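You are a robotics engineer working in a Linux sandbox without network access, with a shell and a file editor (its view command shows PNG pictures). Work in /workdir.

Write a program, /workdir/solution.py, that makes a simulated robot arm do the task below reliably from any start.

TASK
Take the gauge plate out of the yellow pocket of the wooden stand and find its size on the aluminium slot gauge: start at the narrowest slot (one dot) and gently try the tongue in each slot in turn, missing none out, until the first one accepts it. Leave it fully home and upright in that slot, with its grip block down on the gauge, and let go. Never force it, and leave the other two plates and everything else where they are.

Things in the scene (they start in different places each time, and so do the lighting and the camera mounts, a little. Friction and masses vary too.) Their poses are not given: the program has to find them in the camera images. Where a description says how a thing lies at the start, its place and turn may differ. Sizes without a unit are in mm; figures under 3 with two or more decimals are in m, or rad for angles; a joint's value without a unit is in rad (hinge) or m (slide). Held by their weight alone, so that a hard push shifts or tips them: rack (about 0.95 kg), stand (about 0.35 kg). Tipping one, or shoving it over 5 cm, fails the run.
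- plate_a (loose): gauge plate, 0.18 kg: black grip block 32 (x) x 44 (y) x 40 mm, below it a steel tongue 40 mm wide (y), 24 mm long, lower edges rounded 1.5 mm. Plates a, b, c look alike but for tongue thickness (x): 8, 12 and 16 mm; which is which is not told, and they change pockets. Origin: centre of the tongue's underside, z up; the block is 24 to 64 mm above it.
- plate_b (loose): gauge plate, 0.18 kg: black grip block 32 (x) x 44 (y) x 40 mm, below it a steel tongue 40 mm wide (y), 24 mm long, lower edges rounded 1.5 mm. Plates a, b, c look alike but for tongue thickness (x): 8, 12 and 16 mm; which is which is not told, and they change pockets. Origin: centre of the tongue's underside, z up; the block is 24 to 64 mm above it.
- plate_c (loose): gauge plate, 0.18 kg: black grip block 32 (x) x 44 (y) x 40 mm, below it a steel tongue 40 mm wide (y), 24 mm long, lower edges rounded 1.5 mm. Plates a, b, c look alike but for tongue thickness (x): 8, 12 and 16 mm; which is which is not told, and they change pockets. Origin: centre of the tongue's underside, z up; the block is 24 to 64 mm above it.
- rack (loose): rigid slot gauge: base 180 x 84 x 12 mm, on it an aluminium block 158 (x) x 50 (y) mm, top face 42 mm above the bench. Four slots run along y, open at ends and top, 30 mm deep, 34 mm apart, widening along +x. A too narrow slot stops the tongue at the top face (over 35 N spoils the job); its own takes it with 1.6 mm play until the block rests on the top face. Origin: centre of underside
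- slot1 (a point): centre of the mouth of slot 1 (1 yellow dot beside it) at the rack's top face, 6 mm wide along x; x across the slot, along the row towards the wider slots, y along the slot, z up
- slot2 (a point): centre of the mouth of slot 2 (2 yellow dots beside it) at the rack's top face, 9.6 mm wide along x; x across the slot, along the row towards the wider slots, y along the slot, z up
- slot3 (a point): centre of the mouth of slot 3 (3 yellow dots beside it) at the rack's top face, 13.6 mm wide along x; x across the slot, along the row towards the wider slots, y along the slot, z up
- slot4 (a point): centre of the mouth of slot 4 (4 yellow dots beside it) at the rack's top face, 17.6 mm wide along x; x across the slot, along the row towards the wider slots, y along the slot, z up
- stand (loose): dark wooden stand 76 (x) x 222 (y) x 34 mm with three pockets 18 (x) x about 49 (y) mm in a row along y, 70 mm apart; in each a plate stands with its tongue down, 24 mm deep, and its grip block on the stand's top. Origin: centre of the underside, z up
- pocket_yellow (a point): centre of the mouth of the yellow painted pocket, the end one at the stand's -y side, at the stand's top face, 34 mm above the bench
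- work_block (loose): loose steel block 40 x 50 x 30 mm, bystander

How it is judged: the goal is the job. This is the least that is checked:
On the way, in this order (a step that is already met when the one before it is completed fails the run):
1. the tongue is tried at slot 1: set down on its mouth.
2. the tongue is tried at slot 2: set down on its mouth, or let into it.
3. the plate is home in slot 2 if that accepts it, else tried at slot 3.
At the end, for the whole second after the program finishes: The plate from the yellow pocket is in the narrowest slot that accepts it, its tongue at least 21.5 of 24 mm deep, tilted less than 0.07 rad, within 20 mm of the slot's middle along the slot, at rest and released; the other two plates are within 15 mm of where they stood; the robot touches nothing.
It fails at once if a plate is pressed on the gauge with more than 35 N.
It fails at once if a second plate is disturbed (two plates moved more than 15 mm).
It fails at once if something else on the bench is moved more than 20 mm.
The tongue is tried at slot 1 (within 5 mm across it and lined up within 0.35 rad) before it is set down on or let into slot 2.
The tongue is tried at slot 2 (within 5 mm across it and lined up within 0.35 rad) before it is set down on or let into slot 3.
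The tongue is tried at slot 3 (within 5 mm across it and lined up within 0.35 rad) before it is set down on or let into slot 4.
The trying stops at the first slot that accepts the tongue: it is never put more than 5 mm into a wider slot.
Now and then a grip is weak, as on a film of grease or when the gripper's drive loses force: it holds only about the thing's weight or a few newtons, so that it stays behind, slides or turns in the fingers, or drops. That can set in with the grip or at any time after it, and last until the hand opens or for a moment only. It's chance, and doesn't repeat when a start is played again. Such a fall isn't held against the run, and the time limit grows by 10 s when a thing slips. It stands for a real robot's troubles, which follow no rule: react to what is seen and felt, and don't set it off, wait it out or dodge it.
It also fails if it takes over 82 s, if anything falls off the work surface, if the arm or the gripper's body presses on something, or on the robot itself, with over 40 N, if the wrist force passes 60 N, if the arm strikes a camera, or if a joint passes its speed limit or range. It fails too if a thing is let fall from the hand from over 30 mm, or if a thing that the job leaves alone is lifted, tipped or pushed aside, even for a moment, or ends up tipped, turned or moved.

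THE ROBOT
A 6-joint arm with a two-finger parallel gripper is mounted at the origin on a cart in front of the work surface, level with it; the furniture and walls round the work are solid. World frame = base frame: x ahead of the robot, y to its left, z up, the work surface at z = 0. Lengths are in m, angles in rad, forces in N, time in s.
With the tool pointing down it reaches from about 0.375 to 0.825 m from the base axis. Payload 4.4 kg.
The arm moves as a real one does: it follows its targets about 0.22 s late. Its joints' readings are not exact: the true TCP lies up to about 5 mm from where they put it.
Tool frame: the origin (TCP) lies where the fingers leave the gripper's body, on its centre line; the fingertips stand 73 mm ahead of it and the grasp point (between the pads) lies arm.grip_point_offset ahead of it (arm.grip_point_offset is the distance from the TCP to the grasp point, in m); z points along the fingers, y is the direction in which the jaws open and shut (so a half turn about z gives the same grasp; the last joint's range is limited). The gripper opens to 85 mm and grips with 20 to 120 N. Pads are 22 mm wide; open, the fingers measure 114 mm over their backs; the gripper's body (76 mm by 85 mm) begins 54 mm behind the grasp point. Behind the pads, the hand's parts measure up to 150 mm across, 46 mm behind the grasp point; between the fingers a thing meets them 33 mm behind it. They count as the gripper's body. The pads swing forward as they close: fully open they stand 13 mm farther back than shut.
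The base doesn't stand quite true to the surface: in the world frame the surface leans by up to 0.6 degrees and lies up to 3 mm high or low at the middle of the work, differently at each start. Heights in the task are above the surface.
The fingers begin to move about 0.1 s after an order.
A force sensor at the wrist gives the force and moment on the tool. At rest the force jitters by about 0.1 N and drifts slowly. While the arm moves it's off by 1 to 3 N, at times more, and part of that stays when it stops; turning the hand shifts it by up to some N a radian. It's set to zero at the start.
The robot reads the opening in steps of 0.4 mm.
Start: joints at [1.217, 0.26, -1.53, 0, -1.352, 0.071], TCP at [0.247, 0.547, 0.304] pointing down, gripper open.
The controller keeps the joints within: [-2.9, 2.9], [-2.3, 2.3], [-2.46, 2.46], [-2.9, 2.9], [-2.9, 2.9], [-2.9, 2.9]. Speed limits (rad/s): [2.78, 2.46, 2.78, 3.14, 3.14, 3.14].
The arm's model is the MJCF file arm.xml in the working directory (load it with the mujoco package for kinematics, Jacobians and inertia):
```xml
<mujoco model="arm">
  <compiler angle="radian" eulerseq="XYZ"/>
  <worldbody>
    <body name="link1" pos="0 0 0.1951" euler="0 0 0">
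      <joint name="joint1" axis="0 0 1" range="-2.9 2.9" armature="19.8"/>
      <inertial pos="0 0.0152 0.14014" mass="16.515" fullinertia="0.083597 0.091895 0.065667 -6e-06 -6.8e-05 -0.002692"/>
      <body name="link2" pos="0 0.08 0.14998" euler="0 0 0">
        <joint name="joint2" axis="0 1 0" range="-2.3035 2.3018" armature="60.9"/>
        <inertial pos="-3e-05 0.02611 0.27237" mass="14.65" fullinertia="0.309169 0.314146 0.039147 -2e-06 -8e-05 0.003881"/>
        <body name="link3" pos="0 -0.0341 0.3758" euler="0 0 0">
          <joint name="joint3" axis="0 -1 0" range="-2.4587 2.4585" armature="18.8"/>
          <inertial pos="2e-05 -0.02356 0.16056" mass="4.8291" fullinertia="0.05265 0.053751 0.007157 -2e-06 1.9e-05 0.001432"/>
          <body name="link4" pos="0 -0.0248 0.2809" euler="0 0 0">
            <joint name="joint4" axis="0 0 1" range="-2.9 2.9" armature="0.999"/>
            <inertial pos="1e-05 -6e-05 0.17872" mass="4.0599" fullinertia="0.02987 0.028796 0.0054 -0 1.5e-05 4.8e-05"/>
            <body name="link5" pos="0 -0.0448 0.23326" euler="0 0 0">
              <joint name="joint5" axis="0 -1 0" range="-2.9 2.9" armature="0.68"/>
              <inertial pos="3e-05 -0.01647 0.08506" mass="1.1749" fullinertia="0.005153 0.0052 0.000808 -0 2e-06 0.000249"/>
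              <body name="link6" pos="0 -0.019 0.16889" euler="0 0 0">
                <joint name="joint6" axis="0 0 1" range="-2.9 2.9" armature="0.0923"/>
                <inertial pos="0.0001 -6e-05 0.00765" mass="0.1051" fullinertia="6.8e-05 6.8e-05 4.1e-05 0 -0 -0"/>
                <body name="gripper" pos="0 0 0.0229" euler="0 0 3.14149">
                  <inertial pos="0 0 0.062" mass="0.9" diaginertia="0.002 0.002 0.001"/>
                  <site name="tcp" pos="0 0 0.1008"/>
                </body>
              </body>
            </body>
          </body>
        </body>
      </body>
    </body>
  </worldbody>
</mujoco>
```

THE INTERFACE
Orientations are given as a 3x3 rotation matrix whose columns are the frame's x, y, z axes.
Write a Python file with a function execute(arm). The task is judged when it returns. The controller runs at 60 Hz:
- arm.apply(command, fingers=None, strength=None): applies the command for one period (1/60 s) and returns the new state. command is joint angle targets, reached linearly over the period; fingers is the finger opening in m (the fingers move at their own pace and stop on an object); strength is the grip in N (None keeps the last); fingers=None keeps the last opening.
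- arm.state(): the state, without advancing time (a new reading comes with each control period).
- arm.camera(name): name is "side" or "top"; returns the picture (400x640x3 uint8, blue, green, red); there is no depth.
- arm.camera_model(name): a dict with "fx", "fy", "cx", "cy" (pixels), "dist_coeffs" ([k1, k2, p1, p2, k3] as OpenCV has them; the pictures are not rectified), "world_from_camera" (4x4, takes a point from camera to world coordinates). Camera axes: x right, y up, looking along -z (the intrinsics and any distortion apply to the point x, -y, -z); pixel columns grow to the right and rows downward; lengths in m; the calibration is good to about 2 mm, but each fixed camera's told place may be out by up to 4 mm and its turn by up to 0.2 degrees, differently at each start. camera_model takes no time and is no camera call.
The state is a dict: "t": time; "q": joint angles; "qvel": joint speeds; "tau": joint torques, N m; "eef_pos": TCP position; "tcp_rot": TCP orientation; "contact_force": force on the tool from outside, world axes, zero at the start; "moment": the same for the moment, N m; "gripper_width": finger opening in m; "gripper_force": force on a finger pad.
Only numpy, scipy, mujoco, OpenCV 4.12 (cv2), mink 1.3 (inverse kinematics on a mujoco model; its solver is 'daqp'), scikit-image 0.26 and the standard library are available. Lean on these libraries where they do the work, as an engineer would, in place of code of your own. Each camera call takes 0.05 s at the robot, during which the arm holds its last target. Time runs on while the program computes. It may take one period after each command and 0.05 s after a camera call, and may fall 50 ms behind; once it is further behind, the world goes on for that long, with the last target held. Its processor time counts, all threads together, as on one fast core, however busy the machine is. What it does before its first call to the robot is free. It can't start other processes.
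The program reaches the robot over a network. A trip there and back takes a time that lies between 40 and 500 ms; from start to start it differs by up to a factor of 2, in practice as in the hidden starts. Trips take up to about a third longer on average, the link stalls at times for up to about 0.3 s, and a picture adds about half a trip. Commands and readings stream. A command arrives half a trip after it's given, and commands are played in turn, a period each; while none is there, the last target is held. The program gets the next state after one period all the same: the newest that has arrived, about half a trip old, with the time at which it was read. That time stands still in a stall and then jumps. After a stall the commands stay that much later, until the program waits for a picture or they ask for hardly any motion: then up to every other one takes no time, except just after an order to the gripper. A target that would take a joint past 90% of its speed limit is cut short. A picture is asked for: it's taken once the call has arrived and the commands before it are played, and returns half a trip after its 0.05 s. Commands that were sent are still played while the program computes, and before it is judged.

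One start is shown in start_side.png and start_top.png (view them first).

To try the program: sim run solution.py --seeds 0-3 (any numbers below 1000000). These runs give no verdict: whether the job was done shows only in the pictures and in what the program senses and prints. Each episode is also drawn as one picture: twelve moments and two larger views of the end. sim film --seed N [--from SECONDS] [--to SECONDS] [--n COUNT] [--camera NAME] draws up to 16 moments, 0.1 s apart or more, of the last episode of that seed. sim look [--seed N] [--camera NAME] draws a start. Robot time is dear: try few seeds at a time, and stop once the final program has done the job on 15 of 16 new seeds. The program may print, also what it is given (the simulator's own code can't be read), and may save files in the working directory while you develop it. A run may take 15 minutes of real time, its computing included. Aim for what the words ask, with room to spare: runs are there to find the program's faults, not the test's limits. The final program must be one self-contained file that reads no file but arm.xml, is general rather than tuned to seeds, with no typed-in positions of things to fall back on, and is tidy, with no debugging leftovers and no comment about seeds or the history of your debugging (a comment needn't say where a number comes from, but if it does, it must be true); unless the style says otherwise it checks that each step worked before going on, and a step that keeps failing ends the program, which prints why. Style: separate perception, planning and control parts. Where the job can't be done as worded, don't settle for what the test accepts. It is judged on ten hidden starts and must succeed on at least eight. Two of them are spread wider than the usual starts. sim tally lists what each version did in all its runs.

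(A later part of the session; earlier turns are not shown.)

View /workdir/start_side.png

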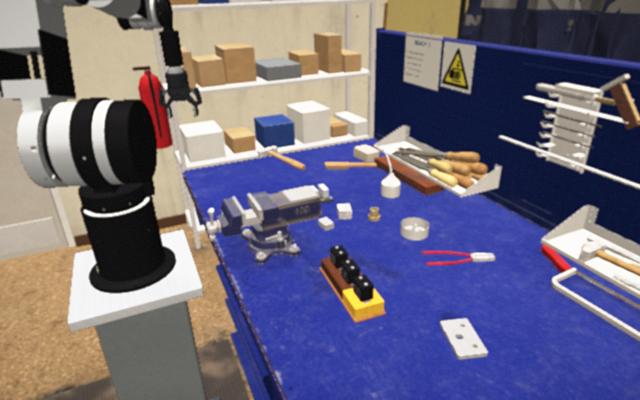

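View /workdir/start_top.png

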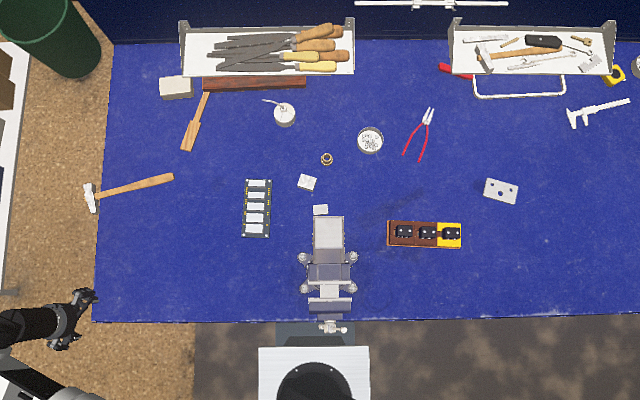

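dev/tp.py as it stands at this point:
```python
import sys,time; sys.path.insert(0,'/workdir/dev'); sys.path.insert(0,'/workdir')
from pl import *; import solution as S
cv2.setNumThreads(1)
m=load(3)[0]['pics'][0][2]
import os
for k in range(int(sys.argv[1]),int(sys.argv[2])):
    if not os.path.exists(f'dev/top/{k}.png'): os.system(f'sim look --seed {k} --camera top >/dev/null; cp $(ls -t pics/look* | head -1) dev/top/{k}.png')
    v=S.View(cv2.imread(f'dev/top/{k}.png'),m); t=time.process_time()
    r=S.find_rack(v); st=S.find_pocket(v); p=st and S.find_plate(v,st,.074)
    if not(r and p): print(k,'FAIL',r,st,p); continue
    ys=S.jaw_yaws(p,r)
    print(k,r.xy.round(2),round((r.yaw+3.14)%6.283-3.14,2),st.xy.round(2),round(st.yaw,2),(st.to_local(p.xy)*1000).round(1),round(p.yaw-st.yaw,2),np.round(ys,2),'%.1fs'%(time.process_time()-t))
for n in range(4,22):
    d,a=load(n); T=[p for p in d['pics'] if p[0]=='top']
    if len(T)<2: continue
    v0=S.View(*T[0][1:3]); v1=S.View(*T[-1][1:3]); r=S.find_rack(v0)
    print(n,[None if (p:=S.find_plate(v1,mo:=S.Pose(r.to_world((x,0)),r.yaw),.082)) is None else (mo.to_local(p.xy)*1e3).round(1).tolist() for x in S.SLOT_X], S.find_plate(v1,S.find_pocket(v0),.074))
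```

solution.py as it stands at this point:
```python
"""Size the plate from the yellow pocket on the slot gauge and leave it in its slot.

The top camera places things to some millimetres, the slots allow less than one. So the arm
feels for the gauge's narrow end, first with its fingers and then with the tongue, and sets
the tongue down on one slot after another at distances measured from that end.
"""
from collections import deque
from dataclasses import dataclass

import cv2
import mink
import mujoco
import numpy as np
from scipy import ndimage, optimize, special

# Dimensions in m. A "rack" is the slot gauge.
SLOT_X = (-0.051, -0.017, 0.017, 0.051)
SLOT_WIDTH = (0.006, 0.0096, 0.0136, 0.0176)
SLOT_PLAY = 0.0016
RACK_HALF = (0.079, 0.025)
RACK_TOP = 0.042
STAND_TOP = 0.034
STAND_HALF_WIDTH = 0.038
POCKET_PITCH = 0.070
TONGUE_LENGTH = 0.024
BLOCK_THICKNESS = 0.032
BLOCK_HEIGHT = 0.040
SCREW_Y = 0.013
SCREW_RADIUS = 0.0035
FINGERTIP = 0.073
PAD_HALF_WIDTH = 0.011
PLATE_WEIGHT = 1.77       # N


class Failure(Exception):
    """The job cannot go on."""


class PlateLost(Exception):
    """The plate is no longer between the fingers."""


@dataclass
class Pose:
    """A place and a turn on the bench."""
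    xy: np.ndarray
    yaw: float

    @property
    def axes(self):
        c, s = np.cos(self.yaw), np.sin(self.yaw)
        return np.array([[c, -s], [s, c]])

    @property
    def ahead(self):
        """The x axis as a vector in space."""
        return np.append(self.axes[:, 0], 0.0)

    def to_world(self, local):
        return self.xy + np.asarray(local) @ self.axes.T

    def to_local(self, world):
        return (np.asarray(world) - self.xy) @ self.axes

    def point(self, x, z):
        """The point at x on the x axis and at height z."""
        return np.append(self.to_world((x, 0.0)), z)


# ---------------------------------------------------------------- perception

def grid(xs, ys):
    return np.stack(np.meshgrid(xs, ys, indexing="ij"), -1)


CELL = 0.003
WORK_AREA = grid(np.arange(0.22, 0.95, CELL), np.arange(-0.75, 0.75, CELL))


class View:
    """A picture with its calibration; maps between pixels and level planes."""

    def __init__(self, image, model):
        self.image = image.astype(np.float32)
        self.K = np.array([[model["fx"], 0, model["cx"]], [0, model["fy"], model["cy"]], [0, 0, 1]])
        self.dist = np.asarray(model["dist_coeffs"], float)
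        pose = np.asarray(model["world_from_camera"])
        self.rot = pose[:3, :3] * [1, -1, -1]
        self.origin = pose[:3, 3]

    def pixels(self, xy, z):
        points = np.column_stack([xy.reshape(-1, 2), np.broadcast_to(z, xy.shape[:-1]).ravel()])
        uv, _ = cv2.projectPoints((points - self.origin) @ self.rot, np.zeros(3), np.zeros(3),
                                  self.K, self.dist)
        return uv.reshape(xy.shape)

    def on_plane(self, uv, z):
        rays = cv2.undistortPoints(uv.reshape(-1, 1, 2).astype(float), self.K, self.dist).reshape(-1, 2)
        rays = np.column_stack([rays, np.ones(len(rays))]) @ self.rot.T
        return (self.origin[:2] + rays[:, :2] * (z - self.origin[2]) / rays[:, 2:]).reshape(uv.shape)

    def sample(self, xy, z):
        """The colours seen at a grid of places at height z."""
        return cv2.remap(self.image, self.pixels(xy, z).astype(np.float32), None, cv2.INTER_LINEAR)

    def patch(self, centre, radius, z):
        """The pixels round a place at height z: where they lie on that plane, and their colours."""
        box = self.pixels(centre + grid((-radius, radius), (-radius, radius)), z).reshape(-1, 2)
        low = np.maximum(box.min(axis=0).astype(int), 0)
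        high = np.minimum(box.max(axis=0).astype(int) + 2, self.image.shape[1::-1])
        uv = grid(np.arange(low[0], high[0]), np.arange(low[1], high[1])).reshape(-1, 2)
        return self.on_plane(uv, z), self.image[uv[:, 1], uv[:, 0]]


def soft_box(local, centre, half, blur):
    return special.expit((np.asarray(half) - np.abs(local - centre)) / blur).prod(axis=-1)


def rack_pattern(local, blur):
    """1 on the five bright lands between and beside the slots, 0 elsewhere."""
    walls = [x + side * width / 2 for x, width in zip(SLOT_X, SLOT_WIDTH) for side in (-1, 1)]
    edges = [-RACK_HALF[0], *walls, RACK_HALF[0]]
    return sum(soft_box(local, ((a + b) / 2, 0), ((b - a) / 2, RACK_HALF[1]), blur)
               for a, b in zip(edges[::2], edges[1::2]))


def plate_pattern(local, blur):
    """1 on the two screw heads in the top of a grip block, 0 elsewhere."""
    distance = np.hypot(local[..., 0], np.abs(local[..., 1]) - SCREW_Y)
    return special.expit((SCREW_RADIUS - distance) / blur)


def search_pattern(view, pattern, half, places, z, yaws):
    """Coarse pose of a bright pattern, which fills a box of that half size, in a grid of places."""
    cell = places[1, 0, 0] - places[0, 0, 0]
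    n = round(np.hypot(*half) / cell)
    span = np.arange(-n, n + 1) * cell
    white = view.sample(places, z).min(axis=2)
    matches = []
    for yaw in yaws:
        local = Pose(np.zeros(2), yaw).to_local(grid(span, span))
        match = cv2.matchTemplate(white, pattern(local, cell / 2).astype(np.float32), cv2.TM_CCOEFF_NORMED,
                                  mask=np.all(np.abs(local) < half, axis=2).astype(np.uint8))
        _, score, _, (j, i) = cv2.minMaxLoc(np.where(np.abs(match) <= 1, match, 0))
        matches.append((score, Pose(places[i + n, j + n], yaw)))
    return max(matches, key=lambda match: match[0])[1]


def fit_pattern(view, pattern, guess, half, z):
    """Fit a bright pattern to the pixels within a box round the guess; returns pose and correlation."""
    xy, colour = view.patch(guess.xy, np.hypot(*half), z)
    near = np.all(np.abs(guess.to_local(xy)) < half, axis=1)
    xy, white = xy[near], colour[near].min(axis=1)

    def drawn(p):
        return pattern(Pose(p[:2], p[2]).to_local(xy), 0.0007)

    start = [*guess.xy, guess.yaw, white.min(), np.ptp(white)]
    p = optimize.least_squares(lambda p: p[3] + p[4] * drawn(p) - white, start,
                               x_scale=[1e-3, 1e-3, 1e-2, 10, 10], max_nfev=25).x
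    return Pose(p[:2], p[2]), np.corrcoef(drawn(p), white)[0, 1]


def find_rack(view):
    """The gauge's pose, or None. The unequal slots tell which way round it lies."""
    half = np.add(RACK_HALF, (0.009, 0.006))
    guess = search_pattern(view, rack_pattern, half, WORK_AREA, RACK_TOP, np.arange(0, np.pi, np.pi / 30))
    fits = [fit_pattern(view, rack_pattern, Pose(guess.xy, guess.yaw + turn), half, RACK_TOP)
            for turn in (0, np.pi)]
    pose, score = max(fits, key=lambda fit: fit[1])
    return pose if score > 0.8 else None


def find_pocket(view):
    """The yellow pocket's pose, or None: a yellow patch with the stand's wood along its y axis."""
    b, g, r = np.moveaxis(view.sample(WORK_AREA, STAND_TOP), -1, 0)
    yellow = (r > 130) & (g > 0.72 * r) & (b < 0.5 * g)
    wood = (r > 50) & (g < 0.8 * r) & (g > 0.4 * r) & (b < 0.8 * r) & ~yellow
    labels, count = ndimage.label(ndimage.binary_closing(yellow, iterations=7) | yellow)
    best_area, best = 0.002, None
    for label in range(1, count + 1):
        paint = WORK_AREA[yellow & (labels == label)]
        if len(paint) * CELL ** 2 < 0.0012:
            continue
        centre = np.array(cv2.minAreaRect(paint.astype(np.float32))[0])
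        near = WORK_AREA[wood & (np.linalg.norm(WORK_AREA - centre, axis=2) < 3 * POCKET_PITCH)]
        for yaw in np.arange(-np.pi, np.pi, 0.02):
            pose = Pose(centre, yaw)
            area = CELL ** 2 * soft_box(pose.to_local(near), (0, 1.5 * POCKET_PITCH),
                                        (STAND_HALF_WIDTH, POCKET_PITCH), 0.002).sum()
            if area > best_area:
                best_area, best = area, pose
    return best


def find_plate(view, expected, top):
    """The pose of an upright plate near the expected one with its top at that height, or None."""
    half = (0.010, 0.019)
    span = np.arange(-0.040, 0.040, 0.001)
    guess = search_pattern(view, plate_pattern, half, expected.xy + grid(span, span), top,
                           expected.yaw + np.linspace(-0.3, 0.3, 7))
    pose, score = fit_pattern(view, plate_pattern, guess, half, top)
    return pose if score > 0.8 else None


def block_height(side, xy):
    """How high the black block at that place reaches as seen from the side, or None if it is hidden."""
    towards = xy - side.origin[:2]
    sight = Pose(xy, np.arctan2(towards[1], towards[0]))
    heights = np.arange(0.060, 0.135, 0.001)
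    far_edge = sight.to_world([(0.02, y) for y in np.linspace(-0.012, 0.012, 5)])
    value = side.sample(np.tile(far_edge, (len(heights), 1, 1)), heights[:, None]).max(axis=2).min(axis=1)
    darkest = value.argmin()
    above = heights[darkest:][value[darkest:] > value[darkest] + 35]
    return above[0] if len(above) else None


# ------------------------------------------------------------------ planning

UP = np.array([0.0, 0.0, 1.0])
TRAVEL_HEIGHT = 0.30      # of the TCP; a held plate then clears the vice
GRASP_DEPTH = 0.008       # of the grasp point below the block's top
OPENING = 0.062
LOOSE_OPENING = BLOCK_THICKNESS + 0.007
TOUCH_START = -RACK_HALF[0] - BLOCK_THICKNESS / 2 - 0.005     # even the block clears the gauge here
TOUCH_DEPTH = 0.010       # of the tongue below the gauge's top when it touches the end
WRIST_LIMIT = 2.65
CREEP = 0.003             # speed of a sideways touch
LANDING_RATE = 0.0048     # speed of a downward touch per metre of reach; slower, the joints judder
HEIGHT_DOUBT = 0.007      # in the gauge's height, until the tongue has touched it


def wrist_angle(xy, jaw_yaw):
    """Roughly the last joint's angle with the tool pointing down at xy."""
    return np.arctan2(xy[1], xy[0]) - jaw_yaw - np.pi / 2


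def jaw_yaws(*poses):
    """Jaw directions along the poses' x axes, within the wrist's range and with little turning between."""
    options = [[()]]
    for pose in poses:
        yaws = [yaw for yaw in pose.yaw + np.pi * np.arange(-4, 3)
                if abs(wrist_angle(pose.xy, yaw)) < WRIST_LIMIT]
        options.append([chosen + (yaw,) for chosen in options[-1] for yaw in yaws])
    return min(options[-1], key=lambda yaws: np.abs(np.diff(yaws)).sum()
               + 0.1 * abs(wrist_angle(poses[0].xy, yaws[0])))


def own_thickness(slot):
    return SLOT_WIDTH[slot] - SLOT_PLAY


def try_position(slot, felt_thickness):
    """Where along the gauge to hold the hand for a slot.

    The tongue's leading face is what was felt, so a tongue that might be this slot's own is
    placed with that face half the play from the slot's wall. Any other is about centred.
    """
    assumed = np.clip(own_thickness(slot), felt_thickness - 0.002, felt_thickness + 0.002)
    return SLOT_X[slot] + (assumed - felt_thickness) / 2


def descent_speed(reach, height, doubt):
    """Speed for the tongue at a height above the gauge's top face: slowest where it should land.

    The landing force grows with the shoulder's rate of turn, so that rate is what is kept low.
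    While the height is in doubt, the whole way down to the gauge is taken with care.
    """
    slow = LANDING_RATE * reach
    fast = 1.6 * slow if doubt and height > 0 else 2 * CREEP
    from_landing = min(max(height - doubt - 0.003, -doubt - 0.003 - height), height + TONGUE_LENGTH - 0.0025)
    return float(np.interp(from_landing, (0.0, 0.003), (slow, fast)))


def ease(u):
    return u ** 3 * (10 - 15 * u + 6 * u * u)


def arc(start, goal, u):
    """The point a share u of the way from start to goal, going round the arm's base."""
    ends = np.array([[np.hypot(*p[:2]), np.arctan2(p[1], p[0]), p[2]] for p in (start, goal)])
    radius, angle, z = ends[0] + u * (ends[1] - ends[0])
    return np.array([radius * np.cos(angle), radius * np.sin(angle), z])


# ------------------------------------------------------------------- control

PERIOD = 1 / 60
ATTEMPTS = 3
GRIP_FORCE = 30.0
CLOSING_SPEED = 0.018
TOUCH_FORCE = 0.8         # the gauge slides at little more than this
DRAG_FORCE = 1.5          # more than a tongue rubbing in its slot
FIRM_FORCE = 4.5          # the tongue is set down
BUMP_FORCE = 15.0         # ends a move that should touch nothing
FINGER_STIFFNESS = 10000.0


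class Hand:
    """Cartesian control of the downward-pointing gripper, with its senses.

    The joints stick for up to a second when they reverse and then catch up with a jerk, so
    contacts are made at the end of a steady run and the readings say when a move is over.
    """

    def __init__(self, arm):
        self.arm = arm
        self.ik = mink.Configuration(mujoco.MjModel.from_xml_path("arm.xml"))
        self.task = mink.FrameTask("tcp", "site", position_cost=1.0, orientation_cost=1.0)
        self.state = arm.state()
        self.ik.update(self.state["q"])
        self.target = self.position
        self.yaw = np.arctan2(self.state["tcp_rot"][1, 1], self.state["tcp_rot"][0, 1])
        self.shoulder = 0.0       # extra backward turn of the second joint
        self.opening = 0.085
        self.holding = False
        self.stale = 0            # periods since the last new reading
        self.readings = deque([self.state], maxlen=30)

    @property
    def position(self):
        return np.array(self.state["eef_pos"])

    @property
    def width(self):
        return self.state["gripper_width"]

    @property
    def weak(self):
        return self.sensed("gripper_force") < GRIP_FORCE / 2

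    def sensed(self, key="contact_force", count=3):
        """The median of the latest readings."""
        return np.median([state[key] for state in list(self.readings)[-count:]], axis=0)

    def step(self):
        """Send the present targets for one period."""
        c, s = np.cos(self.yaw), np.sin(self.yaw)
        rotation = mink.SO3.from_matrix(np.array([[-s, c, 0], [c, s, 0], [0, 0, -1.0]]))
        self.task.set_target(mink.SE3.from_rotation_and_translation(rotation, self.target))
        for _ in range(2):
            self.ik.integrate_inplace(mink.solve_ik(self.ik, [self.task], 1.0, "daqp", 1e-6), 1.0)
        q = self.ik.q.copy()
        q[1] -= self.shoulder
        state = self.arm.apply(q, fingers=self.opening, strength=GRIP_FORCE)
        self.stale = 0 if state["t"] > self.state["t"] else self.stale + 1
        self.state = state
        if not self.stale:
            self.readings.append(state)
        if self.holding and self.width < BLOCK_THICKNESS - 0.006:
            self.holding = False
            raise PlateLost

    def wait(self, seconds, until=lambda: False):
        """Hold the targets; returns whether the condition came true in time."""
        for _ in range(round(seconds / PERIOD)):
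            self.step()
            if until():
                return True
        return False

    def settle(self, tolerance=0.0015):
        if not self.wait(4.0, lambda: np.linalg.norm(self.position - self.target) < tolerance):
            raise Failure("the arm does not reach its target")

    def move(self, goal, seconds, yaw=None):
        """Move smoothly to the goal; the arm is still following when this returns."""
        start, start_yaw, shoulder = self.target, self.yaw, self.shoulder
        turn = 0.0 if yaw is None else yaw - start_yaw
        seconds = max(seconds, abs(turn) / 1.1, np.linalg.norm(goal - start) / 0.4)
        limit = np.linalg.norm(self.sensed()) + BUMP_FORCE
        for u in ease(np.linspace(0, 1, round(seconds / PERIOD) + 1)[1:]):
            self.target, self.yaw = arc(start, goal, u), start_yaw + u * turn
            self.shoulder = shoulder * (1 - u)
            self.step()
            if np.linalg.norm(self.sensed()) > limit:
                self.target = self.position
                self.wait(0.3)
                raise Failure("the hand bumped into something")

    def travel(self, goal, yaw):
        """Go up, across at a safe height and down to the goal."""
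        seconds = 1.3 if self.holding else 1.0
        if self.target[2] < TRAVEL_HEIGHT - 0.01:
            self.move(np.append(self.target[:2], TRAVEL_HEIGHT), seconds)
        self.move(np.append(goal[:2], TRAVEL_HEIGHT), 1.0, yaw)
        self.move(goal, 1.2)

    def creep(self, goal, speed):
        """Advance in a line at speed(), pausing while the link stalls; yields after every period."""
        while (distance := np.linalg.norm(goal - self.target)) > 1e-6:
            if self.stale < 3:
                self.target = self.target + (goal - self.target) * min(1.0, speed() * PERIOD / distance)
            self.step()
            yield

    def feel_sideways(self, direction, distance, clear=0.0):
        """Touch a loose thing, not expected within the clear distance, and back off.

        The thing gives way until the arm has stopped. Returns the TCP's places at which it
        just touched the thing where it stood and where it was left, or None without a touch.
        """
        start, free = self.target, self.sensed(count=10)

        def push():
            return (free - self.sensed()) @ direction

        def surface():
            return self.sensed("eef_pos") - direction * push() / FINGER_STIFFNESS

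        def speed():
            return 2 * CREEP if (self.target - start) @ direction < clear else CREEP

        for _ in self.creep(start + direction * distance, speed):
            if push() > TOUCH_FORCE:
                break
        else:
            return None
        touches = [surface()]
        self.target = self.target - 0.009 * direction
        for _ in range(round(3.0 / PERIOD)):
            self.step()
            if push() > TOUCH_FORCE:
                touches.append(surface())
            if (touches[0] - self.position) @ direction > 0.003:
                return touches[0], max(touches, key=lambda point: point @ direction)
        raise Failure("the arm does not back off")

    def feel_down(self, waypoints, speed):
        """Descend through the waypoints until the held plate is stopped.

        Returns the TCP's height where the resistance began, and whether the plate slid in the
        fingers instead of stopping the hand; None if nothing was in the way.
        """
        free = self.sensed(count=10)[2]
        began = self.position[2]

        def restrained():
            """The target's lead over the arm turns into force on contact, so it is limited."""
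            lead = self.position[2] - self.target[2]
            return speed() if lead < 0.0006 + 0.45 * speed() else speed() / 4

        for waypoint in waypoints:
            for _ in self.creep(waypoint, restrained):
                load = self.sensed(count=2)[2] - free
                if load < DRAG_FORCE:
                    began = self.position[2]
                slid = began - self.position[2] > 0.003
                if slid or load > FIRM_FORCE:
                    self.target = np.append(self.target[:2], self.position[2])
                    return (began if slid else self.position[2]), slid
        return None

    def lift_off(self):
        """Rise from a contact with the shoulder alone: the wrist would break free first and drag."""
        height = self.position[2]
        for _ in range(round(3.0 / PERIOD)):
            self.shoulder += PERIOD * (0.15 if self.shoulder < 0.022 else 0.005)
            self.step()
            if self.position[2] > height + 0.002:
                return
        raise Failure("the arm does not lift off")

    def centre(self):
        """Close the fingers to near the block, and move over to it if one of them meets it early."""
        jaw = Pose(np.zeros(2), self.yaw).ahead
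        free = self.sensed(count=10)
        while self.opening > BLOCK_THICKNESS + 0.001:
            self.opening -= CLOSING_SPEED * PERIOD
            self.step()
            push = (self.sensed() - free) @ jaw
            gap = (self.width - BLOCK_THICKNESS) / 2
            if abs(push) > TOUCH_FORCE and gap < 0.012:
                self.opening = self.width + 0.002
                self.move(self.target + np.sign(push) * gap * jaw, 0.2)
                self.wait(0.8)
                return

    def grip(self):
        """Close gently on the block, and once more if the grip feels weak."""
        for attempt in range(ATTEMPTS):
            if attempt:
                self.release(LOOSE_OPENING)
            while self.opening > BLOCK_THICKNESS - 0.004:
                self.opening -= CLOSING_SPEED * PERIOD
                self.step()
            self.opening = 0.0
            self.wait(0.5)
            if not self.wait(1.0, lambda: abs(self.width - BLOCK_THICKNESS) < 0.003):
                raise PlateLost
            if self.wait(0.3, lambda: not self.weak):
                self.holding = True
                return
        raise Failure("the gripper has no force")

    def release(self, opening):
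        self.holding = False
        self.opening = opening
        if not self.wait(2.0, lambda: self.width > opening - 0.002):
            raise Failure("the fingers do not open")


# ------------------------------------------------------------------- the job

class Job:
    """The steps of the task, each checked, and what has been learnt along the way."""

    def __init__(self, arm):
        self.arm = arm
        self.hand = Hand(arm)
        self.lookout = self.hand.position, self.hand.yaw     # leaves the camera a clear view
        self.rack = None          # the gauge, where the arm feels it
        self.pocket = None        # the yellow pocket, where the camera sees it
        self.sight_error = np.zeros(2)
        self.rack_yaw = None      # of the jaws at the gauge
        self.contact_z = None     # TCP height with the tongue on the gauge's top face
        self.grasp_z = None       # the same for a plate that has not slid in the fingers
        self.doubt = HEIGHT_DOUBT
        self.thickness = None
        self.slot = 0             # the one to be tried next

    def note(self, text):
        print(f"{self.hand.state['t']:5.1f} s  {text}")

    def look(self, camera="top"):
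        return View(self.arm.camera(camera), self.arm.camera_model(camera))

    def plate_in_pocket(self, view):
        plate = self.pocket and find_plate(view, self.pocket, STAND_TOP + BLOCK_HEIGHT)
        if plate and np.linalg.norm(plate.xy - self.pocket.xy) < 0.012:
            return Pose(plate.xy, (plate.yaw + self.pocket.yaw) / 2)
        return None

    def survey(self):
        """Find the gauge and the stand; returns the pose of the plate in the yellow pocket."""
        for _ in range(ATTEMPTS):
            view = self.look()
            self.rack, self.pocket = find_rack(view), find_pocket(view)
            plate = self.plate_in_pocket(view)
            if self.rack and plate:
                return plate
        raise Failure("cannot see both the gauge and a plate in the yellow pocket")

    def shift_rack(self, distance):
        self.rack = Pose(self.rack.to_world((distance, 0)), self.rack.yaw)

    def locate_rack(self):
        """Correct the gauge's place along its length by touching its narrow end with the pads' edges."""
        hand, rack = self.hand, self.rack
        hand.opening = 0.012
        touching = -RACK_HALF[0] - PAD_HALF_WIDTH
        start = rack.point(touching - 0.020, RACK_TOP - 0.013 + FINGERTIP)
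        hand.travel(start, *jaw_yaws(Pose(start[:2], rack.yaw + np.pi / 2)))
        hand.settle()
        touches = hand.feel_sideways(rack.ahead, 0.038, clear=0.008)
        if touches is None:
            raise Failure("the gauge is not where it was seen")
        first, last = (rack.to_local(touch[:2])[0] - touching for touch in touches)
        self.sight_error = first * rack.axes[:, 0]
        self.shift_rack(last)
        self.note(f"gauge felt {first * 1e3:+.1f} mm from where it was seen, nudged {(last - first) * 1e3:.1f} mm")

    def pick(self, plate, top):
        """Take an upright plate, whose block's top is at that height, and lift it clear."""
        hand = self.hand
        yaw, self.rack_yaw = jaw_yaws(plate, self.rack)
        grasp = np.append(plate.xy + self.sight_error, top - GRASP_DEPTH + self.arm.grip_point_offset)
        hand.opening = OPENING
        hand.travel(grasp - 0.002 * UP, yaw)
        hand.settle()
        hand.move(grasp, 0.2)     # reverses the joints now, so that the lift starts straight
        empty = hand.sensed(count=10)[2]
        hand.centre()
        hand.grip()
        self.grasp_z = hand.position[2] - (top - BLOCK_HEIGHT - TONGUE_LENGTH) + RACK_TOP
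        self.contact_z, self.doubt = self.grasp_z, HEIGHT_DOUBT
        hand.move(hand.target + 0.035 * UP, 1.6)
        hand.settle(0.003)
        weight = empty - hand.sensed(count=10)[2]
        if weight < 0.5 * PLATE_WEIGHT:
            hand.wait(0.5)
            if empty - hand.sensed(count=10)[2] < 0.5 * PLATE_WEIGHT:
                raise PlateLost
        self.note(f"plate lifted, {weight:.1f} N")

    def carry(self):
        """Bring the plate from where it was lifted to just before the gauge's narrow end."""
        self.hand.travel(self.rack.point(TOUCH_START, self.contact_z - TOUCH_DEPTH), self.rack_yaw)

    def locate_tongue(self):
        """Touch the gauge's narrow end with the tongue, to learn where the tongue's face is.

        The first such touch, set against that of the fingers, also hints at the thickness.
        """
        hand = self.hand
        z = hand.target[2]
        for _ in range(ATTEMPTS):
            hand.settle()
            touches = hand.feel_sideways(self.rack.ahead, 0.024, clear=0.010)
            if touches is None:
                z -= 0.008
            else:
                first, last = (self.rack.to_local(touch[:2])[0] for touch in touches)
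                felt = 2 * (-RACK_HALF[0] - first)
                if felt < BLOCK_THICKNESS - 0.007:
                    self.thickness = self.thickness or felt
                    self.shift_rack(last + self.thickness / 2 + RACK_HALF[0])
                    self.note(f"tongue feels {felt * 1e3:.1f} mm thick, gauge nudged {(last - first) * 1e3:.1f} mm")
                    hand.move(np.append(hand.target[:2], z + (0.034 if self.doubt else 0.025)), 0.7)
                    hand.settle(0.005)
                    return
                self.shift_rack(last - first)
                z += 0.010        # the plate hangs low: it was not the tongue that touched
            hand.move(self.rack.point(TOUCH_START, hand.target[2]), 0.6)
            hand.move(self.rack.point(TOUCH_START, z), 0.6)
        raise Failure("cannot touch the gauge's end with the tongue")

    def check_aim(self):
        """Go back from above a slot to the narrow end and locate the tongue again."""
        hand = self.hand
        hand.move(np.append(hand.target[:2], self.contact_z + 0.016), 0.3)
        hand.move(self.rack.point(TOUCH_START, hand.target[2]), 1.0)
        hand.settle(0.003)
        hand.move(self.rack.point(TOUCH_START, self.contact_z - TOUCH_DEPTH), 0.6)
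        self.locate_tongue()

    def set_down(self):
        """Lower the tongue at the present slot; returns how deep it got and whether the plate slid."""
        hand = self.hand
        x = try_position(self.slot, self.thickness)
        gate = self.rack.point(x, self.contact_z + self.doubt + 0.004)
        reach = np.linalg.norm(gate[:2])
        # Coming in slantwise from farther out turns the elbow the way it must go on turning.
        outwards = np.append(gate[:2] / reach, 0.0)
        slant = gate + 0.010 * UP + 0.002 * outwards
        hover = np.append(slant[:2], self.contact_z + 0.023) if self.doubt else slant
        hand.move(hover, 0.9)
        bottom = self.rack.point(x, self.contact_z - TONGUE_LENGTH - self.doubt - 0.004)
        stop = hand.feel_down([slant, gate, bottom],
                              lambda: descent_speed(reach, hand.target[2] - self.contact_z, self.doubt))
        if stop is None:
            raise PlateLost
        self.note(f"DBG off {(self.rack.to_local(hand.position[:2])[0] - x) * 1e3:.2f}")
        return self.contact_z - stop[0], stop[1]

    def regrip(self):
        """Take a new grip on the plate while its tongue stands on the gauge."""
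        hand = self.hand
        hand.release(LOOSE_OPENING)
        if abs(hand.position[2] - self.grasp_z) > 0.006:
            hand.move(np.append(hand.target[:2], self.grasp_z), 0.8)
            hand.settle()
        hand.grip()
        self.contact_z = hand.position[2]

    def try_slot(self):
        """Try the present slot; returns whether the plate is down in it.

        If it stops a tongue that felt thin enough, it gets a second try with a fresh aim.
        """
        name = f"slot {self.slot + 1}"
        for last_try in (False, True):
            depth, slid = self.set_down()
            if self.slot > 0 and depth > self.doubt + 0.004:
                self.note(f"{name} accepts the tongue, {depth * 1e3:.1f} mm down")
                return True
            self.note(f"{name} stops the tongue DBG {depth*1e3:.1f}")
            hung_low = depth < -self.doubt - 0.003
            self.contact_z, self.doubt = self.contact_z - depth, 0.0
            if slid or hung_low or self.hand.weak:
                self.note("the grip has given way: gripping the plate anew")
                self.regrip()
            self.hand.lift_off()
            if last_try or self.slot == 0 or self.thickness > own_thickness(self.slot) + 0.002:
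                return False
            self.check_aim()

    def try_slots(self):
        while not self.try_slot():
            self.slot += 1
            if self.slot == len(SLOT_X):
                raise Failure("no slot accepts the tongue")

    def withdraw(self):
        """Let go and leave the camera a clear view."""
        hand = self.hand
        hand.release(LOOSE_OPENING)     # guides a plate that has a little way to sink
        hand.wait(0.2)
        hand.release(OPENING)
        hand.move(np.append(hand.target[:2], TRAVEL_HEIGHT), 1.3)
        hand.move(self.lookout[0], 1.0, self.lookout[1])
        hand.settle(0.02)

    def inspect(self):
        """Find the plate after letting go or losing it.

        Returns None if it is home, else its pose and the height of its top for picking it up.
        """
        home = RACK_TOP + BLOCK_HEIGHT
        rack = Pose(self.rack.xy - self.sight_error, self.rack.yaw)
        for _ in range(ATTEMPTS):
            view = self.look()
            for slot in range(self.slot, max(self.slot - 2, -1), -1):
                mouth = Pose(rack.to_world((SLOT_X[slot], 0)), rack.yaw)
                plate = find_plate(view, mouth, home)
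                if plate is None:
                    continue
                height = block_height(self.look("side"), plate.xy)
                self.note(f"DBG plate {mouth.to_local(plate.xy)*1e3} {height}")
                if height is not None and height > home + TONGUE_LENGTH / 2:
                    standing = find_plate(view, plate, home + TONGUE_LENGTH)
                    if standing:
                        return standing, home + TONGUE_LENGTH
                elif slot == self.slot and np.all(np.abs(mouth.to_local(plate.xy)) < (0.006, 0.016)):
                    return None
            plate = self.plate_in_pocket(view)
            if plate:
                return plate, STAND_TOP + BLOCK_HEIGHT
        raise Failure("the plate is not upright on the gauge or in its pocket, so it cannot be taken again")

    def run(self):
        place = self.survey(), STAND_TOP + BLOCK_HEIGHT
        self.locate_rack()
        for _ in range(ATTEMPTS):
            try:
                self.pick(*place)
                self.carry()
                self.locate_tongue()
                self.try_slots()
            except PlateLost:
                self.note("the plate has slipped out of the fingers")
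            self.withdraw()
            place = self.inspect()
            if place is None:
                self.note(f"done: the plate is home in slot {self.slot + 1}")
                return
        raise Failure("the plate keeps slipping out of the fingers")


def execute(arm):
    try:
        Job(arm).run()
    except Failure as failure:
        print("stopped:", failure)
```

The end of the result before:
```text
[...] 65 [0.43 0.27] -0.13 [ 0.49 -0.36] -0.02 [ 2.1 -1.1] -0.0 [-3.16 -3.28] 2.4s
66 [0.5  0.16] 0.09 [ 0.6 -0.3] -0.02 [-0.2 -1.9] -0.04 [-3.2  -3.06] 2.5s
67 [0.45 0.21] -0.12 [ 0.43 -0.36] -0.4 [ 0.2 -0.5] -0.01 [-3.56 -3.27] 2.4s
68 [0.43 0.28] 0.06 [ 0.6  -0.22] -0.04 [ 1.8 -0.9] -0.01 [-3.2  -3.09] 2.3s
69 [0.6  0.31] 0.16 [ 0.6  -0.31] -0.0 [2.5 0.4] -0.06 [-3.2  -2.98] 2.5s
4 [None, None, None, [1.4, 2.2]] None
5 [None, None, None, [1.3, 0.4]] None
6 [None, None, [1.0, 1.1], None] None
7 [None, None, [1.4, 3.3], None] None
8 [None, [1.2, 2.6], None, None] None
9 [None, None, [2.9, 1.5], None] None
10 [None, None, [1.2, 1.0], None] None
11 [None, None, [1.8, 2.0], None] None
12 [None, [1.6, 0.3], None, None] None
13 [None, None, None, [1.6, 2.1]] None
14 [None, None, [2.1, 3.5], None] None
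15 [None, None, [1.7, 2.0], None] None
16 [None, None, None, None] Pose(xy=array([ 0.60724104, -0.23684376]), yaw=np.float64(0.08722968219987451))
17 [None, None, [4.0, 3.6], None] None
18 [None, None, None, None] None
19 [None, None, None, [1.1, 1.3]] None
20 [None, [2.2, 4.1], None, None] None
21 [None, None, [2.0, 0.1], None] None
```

```bash
cd /workdir; python - <<'E'
exec(open('dev/ed.py').read())
import re
rep("    labels, count = ndimage.label(","    yellow = ndimage.binary_opening(yellow, np.ones((3, 3)))\n    labels, count = ndimage.label(")
s=''.join(l for l in s.splitlines(True) if 'self.note(f"DBG' not in l)
rep(" DBG {depth*1e3:.1f}","")
save()
E
python dev/tp.py 0 70 | head -70 | awk '{print}' | python -c "
import sys,re,numpy as np
L=sys.stdin.read().splitlines(); print([l for l in L if 'FAIL' in l])
A=np.array([[float(x) for x in re.findall(r'\[([^\]]*)\]',l)[2].split()] for l in L if 'FAIL' not in l]); print(A.min(0),A.max(0))"; sed -n '/--- planning/,$p' solution.py
```

```text
[]
[-0.7 -4.6] [2.7 1.8]
# ------------------------------------------------------------------ planning

UP = np.array([0.0, 0.0, 1.0])
TRAVEL_HEIGHT = 0.30      # of the TCP; a held plate then clears the vice
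GRASP_DEPTH = 0.008       # of the grasp point below the block's top
OPENING = 0.062
LOOSE_OPENING = BLOCK_THICKNESS + 0.007
TOUCH_START = -RACK_HALF[0] - BLOCK_THICKNESS / 2 - 0.005     # even the block clears the gauge here
TOUCH_DEPTH = 0.010       # of the tongue below the gauge's top when it touches the end
WRIST_LIMIT = 2.65
CREEP = 0.003             # speed of a sideways touch
LANDING_RATE = 0.0048     # speed of a downward touch per metre of reach; slower, the joints judder
HEIGHT_DOUBT = 0.007      # in the gauge's height, until the tongue has touched it


def wrist_angle(xy, jaw_yaw):
    """Roughly the last joint's angle with the tool pointing down at xy."""
    return np.arctan2(xy[1], xy[0]) - jaw_yaw - np.pi / 2


def jaw_yaws(*poses):
    """Jaw directions along the poses' x axes, within the wrist's range and with little turning between."""
    options = [[()]]
    for pose in poses:
        yaws = [yaw for yaw in pose.yaw + np.pi * np.arange(-4, 3)
                if abs(wrist_angle(pose.xy, yaw)) < WRIST_LIMIT]
        options.append([chosen + (yaw,) for chosen in options[-1] for yaw in yaws])
    return min(options[-1], key=lambda yaws: np.abs(np.diff(yaws)).sum()
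               + 0.1 * abs(wrist_angle(poses[0].xy, yaws[0])))


def own_thickness(slot):
    return SLOT_WIDTH[slot] - SLOT_PLAY


def try_position(slot, felt_thickness):
    """Where along the gauge to hold the hand for a slot.

    The tongue's leading face is what was felt, so a tongue that might be this slot's own is
    placed with that face half the play from the slot's wall. Any other is about centred.
    """
    assumed = np.clip(own_thickness(slot), felt_thickness - 0.002, felt_thickness + 0.002)
    return SLOT_X[slot] + (assumed - felt_thickness) / 2


def descent_speed(reach, height, doubt):
    """Speed for the tongue at a height above the gauge's top face: slowest where it should land.

    The landing force grows with the shoulder's rate of turn, so that rate is what is kept low.
    While the height is in doubt, the whole way down to the gauge is taken with care.
    """
    slow = LANDING_RATE * reach
    fast = 1.6 * slow if doubt and height > 0 else 2 * CREEP
    from_landing = min(max(height - doubt - 0.003, -doubt - 0.003 - height), height + TONGUE_LENGTH - 0.0025)
    return float(np.interp(from_landing, (0.0, 0.003), (slow, fast)))


def ease(u):
    return u ** 3 * (10 - 15 * u + 6 * u * u)


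def arc(start, goal, u):
    """The point a share u of the way from start to goal, going round the arm's base."""
    ends = np.array([[np.hypot(*p[:2]), np.arctan2(p[1], p[0]), p[2]] for p in (start, goal)])
    radius, angle, z = ends[0] + u * (ends[1] - ends[0])
    return np.array([radius * np.cos(angle), radius * np.sin(angle), z])


# ------------------------------------------------------------------- control

PERIOD = 1 / 60
ATTEMPTS = 3
GRIP_FORCE = 30.0
CLOSING_SPEED = 0.018
TOUCH_FORCE = 0.8         # the gauge slides at little more than this
DRAG_FORCE = 1.5          # more than a tongue rubbing in its slot
FIRM_FORCE = 4.5          # the tongue is set down
BUMP_FORCE = 15.0         # ends a move that should touch nothing
FINGER_STIFFNESS = 10000.0


class Hand:
    """Cartesian control of the downward-pointing gripper, with its senses.

    The joints stick for up to a second when they reverse and then catch up with a jerk, so
    contacts are made at the end of a steady run and the readings say when a move is over.
    """

    def __init__(self, arm):
        self.arm = arm
        self.ik = mink.Configuration(mujoco.MjModel.from_xml_path("arm.xml"))
        self.task = mink.FrameTask("tcp", "site", position_cost=1.0, orientation_cost=1.0)
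        self.state = arm.state()
        self.ik.update(self.state["q"])
        self.target = self.position
        self.yaw = np.arctan2(self.state["tcp_rot"][1, 1], self.state["tcp_rot"][0, 1])
        self.shoulder = 0.0       # extra backward turn of the second joint
        self.opening = 0.085
        self.holding = False
        self.stale = 0            # periods since the last new reading
        self.readings = deque([self.state], maxlen=30)

    @property
    def position(self):
        return np.array(self.state["eef_pos"])

    @property
    def width(self):
        return self.state["gripper_width"]

    @property
    def weak(self):
        return self.sensed("gripper_force") < GRIP_FORCE / 2

    def sensed(self, key="contact_force", count=3):
        """The median of the latest readings."""
        return np.median([state[key] for state in list(self.readings)[-count:]], axis=0)

    def step(self):
        """Send the present targets for one period."""
        c, s = np.cos(self.yaw), np.sin(self.yaw)
        rotation = mink.SO3.from_matrix(np.array([[-s, c, 0], [c, s, 0], [0, 0, -1.0]]))
        self.task.set_target(mink.SE3.from_rotation_and_translation(rotation, self.target))
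        for _ in range(2):
            self.ik.integrate_inplace(mink.solve_ik(self.ik, [self.task], 1.0, "daqp", 1e-6), 1.0)
        q = self.ik.q.copy()
        q[1] -= self.shoulder
        state = self.arm.apply(q, fingers=self.opening, strength=GRIP_FORCE)
        self.stale = 0 if state["t"] > self.state["t"] else self.stale + 1
        self.state = state
        if not self.stale:
            self.readings.append(state)
        if self.holding and self.width < BLOCK_THICKNESS - 0.006:
            self.holding = False
            raise PlateLost

    def wait(self, seconds, until=lambda: False):
        """Hold the targets; returns whether the condition came true in time."""
        for _ in range(round(seconds / PERIOD)):
            self.step()
            if until():
                return True
        return False

    def settle(self, tolerance=0.0015):
        if not self.wait(4.0, lambda: np.linalg.norm(self.position - self.target) < tolerance):
            raise Failure("the arm does not reach its target")

    def move(self, goal, seconds, yaw=None):
        """Move smoothly to the goal; the arm is still following when this returns."""
        start, start_yaw, shoulder = self.target, self.yaw, self.shoulder
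        turn = 0.0 if yaw is None else yaw - start_yaw
        seconds = max(seconds, abs(turn) / 1.1, np.linalg.norm(goal - start) / 0.4)
        limit = np.linalg.norm(self.sensed()) + BUMP_FORCE
        for u in ease(np.linspace(0, 1, round(seconds / PERIOD) + 1)[1:]):
            self.target, self.yaw = arc(start, goal, u), start_yaw + u * turn
            self.shoulder = shoulder * (1 - u)
            self.step()
            if np.linalg.norm(self.sensed()) > limit:
                self.target = self.position
                self.wait(0.3)
                raise Failure("the hand bumped into something")

    def travel(self, goal, yaw):
        """Go up, across at a safe height and down to the goal."""
        seconds = 1.3 if self.holding else 1.0
        if self.target[2] < TRAVEL_HEIGHT - 0.01:
            self.move(np.append(self.target[:2], TRAVEL_HEIGHT), seconds)
        self.move(np.append(goal[:2], TRAVEL_HEIGHT), 1.0, yaw)
        self.move(goal, 1.2)

    def creep(self, goal, speed):
        """Advance in a line at speed(), pausing while the link stalls; yields after every period."""
        while (distance := np.linalg.norm(goal - self.target)) > 1e-6:
            if self.stale < 3:
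                self.target = self.target + (goal - self.target) * min(1.0, speed() * PERIOD / distance)
            self.step()
            yield

    def feel_sideways(self, direction, distance, clear=0.0):
        """Touch a loose thing, not expected within the clear distance, and back off.

        The thing gives way until the arm has stopped. Returns the TCP's places at which it
        just touched the thing where it stood and where it was left, or None without a touch.
        """
        start, free = self.target, self.sensed(count=10)

        def push():
            return (free - self.sensed()) @ direction

        def surface():
            return self.sensed("eef_pos") - direction * push() / FINGER_STIFFNESS

        def speed():
            return 2 * CREEP if (self.target - start) @ direction < clear else CREEP

        for _ in self.creep(start + direction * distance, speed):
            if push() > TOUCH_FORCE:
                break
        else:
            return None
        touches = [surface()]
        self.target = self.target - 0.009 * direction
        for _ in range(round(3.0 / PERIOD)):
            self.step()
            if push() > TOUCH_FORCE:
                touches.append(surface())
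            if (touches[0] - self.position) @ direction > 0.003:
                return touches[0], max(touches, key=lambda point: point @ direction)
        raise Failure("the arm does not back off")

    def feel_down(self, waypoints, speed):
        """Descend through the waypoints until the held plate is stopped.

        Returns the TCP's height where the resistance began, and whether the plate slid in the
        fingers instead of stopping the hand; None if nothing was in the way.
        """
        free = self.sensed(count=10)[2]
        began = self.position[2]

        def restrained():
            """The target's lead over the arm turns into force on contact, so it is limited."""
            lead = self.position[2] - self.target[2]
            return speed() if lead < 0.0006 + 0.45 * speed() else speed() / 4

        for waypoint in waypoints:
            for _ in self.creep(waypoint, restrained):
                load = self.sensed(count=2)[2] - free
                if load < DRAG_FORCE:
                    began = self.position[2]
                slid = began - self.position[2] > 0.003
                if slid or load > FIRM_FORCE:
                    self.target = np.append(self.target[:2], self.position[2])
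                    return (began if slid else self.position[2]), slid
        return None

    def lift_off(self):
        """Rise from a contact with the shoulder alone: the wrist would break free first and drag."""
        height = self.position[2]
        for _ in range(round(3.0 / PERIOD)):
            self.shoulder += PERIOD * (0.15 if self.shoulder < 0.022 else 0.005)
            self.step()
            if self.position[2] > height + 0.002:
                return
        raise Failure("the arm does not lift off")

    def centre(self):
        """Close the fingers to near the block, and move over to it if one of them meets it early."""
        jaw = Pose(np.zeros(2), self.yaw).ahead
        free = self.sensed(count=10)
        while self.opening > BLOCK_THICKNESS + 0.001:
            self.opening -= CLOSING_SPEED * PERIOD
            self.step()
            push = (self.sensed() - free) @ jaw
            gap = (self.width - BLOCK_THICKNESS) / 2
            if abs(push) > TOUCH_FORCE and gap < 0.012:
                self.opening = self.width + 0.002
                self.move(self.target + np.sign(push) * gap * jaw, 0.2)
                self.wait(0.8)
                return

    def grip(self):
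        """Close gently on the block, and once more if the grip feels weak."""
        for attempt in range(ATTEMPTS):
            if attempt:
                self.release(LOOSE_OPENING)
            while self.opening > BLOCK_THICKNESS - 0.004:
                self.opening -= CLOSING_SPEED * PERIOD
                self.step()
            self.opening = 0.0
            self.wait(0.5)
            if not self.wait(1.0, lambda: abs(self.width - BLOCK_THICKNESS) < 0.003):
                raise PlateLost
            if self.wait(0.3, lambda: not self.weak):
                self.holding = True
                return
        raise Failure("the gripper has no force")

    def release(self, opening):
        self.holding = False
        self.opening = opening
        if not self.wait(2.0, lambda: self.width > opening - 0.002):
            raise Failure("the fingers do not open")


# ------------------------------------------------------------------- the job

class Job:
    """The steps of the task, each checked, and what has been learnt along the way."""

    def __init__(self, arm):
        self.arm = arm
        self.hand = Hand(arm)
        self.lookout = self.hand.position, self.hand.yaw     # leaves the camera a clear view
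        self.rack = None          # the gauge, where the arm feels it
        self.pocket = None        # the yellow pocket, where the camera sees it
        self.sight_error = np.zeros(2)
        self.rack_yaw = None      # of the jaws at the gauge
        self.contact_z = None     # TCP height with the tongue on the gauge's top face
        self.grasp_z = None       # the same for a plate that has not slid in the fingers
        self.doubt = HEIGHT_DOUBT
        self.thickness = None
        self.slot = 0             # the one to be tried next

    def note(self, text):
        print(f"{self.hand.state['t']:5.1f} s  {text}")

    def look(self, camera="top"):
        return View(self.arm.camera(camera), self.arm.camera_model(camera))

    def plate_in_pocket(self, view):
        plate = self.pocket and find_plate(view, self.pocket, STAND_TOP + BLOCK_HEIGHT)
        if plate and np.linalg.norm(plate.xy - self.pocket.xy) < 0.012:
            return Pose(plate.xy, (plate.yaw + self.pocket.yaw) / 2)
        return None

    def survey(self):
        """Find the gauge and the stand; returns the pose of the plate in the yellow pocket."""
        for _ in range(ATTEMPTS):
            view = self.look()
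            self.rack, self.pocket = find_rack(view), find_pocket(view)
            plate = self.plate_in_pocket(view)
            if self.rack and plate:
                return plate
        raise Failure("cannot see both the gauge and a plate in the yellow pocket")

    def shift_rack(self, distance):
        self.rack = Pose(self.rack.to_world((distance, 0)), self.rack.yaw)

    def locate_rack(self):
        """Correct the gauge's place along its length by touching its narrow end with the pads' edges."""
        hand, rack = self.hand, self.rack
        hand.opening = 0.012
        touching = -RACK_HALF[0] - PAD_HALF_WIDTH
        start = rack.point(touching - 0.020, RACK_TOP - 0.013 + FINGERTIP)
        hand.travel(start, *jaw_yaws(Pose(start[:2], rack.yaw + np.pi / 2)))
        hand.settle()
        touches = hand.feel_sideways(rack.ahead, 0.038, clear=0.008)
        if touches is None:
            raise Failure("the gauge is not where it was seen")
        first, last = (rack.to_local(touch[:2])[0] - touching for touch in touches)
        self.sight_error = first * rack.axes[:, 0]
        self.shift_rack(last)
        self.note(f"gauge felt {first * 1e3:+.1f} mm from where it was seen, nudged {(last - first) * 1e3:.1f} mm")

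    def pick(self, plate, top):
        """Take an upright plate, whose block's top is at that height, and lift it clear."""
        hand = self.hand
        yaw, self.rack_yaw = jaw_yaws(plate, self.rack)
        grasp = np.append(plate.xy + self.sight_error, top - GRASP_DEPTH + self.arm.grip_point_offset)
        hand.opening = OPENING
        hand.travel(grasp - 0.002 * UP, yaw)
        hand.settle()
        hand.move(grasp, 0.2)     # reverses the joints now, so that the lift starts straight
        empty = hand.sensed(count=10)[2]
        hand.centre()
        hand.grip()
        self.grasp_z = hand.position[2] - (top - BLOCK_HEIGHT - TONGUE_LENGTH) + RACK_TOP
        self.contact_z, self.doubt = self.grasp_z, HEIGHT_DOUBT
        hand.move(hand.target + 0.035 * UP, 1.6)
        hand.settle(0.003)
        weight = empty - hand.sensed(count=10)[2]
        if weight < 0.5 * PLATE_WEIGHT:
            hand.wait(0.5)
            if empty - hand.sensed(count=10)[2] < 0.5 * PLATE_WEIGHT:
                raise PlateLost
        self.note(f"plate lifted, {weight:.1f} N")

    def carry(self):
        """Bring the plate from where it was lifted to just before the gauge's narrow end."""
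        self.hand.travel(self.rack.point(TOUCH_START, self.contact_z - TOUCH_DEPTH), self.rack_yaw)

    def locate_tongue(self):
        """Touch the gauge's narrow end with the tongue, to learn where the tongue's face is.

        The first such touch, set against that of the fingers, also hints at the thickness.
        """
        hand = self.hand
        z = hand.target[2]
        for _ in range(ATTEMPTS):
            hand.settle()
            touches = hand.feel_sideways(self.rack.ahead, 0.024, clear=0.010)
            if touches is None:
                z -= 0.008
            else:
                first, last = (self.rack.to_local(touch[:2])[0] for touch in touches)
                felt = 2 * (-RACK_HALF[0] - first)
                if felt < BLOCK_THICKNESS - 0.007:
                    self.thickness = self.thickness or felt
                    self.shift_rack(last + self.thickness / 2 + RACK_HALF[0])
                    self.note(f"tongue feels {felt * 1e3:.1f} mm thick, gauge nudged {(last - first) * 1e3:.1f} mm")
                    hand.move(np.append(hand.target[:2], z + (0.034 if self.doubt else 0.025)), 0.7)
                    hand.settle(0.005)
                    return
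                self.shift_rack(last - first)
                z += 0.010        # the plate hangs low: it was not the tongue that touched
            hand.move(self.rack.point(TOUCH_START, hand.target[2]), 0.6)
            hand.move(self.rack.point(TOUCH_START, z), 0.6)
        raise Failure("cannot touch the gauge's end with the tongue")

    def check_aim(self):
        """Go back from above a slot to the narrow end and locate the tongue again."""
        hand = self.hand
        hand.move(np.append(hand.target[:2], self.contact_z + 0.016), 0.3)
        hand.move(self.rack.point(TOUCH_START, hand.target[2]), 1.0)
        hand.settle(0.003)
        hand.move(self.rack.point(TOUCH_START, self.contact_z - TOUCH_DEPTH), 0.6)
        self.locate_tongue()

    def set_down(self):
        """Lower the tongue at the present slot; returns how deep it got and whether the plate slid."""
        hand = self.hand
        x = try_position(self.slot, self.thickness)
        gate = self.rack.point(x, self.contact_z + self.doubt + 0.004)
        reach = np.linalg.norm(gate[:2])
        # Coming in slantwise from farther out turns the elbow the way it must go on turning.
        outwards = np.append(gate[:2] / reach, 0.0)
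        slant = gate + 0.010 * UP + 0.002 * outwards
        hover = np.append(slant[:2], self.contact_z + 0.023) if self.doubt else slant
        hand.move(hover, 0.9)
        bottom = self.rack.point(x, self.contact_z - TONGUE_LENGTH - self.doubt - 0.004)
        stop = hand.feel_down([slant, gate, bottom],
                              lambda: descent_speed(reach, hand.target[2] - self.contact_z, self.doubt))
        if stop is None:
            raise PlateLost
        return self.contact_z - stop[0], stop[1]

    def regrip(self):
        """Take a new grip on the plate while its tongue stands on the gauge."""
        hand = self.hand
        hand.release(LOOSE_OPENING)
        if abs(hand.position[2] - self.grasp_z) > 0.006:
            hand.move(np.append(hand.target[:2], self.grasp_z), 0.8)
            hand.settle()
        hand.grip()
        self.contact_z = hand.position[2]

    def try_slot(self):
        """Try the present slot; returns whether the plate is down in it.

        If it stops a tongue that felt thin enough, it gets a second try with a fresh aim.
        """
        name = f"slot {self.slot + 1}"
        for last_try in (False, True):
            depth, slid = self.set_down()
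            if self.slot > 0 and depth > self.doubt + 0.004:
                self.note(f"{name} accepts the tongue, {depth * 1e3:.1f} mm down")
                return True
            self.note(f"{name} stops the tongue")
            hung_low = depth < -self.doubt - 0.003
            self.contact_z, self.doubt = self.contact_z - depth, 0.0
            if slid or hung_low or self.hand.weak:
                self.note("the grip has given way: gripping the plate anew")
                self.regrip()
            self.hand.lift_off()
            if last_try or self.slot == 0 or self.thickness > own_thickness(self.slot) + 0.002:
                return False
            self.check_aim()

    def try_slots(self):
        while not self.try_slot():
            self.slot += 1
            if self.slot == len(SLOT_X):
                raise Failure("no slot accepts the tongue")

    def withdraw(self):
        """Let go and leave the camera a clear view."""
        hand = self.hand
        hand.release(LOOSE_OPENING)     # guides a plate that has a little way to sink
        hand.wait(0.2)
        hand.release(OPENING)
        hand.move(np.append(hand.target[:2], TRAVEL_HEIGHT), 1.3)
        hand.move(self.lookout[0], 1.0, self.lookout[1])
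        hand.settle(0.02)

    def inspect(self):
        """Find the plate after letting go or losing it.

        Returns None if it is home, else its pose and the height of its top for picking it up.
        """
        home = RACK_TOP + BLOCK_HEIGHT
        rack = Pose(self.rack.xy - self.sight_error, self.rack.yaw)
        for _ in range(ATTEMPTS):
            view = self.look()
            for slot in range(self.slot, max(self.slot - 2, -1), -1):
                mouth = Pose(rack.to_world((SLOT_X[slot], 0)), rack.yaw)
                plate = find_plate(view, mouth, home)
                if plate is None:
                    continue
                height = block_height(self.look("side"), plate.xy)
                if height is not None and height > home + TONGUE_LENGTH / 2:
                    standing = find_plate(view, plate, home + TONGUE_LENGTH)
                    if standing:
                        return standing, home + TONGUE_LENGTH
                elif slot == self.slot and np.all(np.abs(mouth.to_local(plate.xy)) < (0.006, 0.016)):
                    return None
            plate = self.plate_in_pocket(view)
            if plate:
                return plate, STAND_TOP + BLOCK_HEIGHT
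        raise Failure("the plate is not upright on the gauge or in its pocket, so it cannot be taken again")

    def run(self):
        place = self.survey(), STAND_TOP + BLOCK_HEIGHT
        self.locate_rack()
        for _ in range(ATTEMPTS):
            try:
                self.pick(*place)
                self.carry()
                self.locate_tongue()
                self.try_slots()
            except PlateLost:
                self.note("the plate has slipped out of the fingers")
            self.withdraw()
            place = self.inspect()
            if place is None:
                self.note(f"done: the plate is home in slot {self.slot + 1}")
                return
        raise Failure("the plate keeps slipping out of the fingers")


def execute(arm):
    try:
        Job(arm).run()
    except Failure as failure:
        print("stopped:", failure)
```

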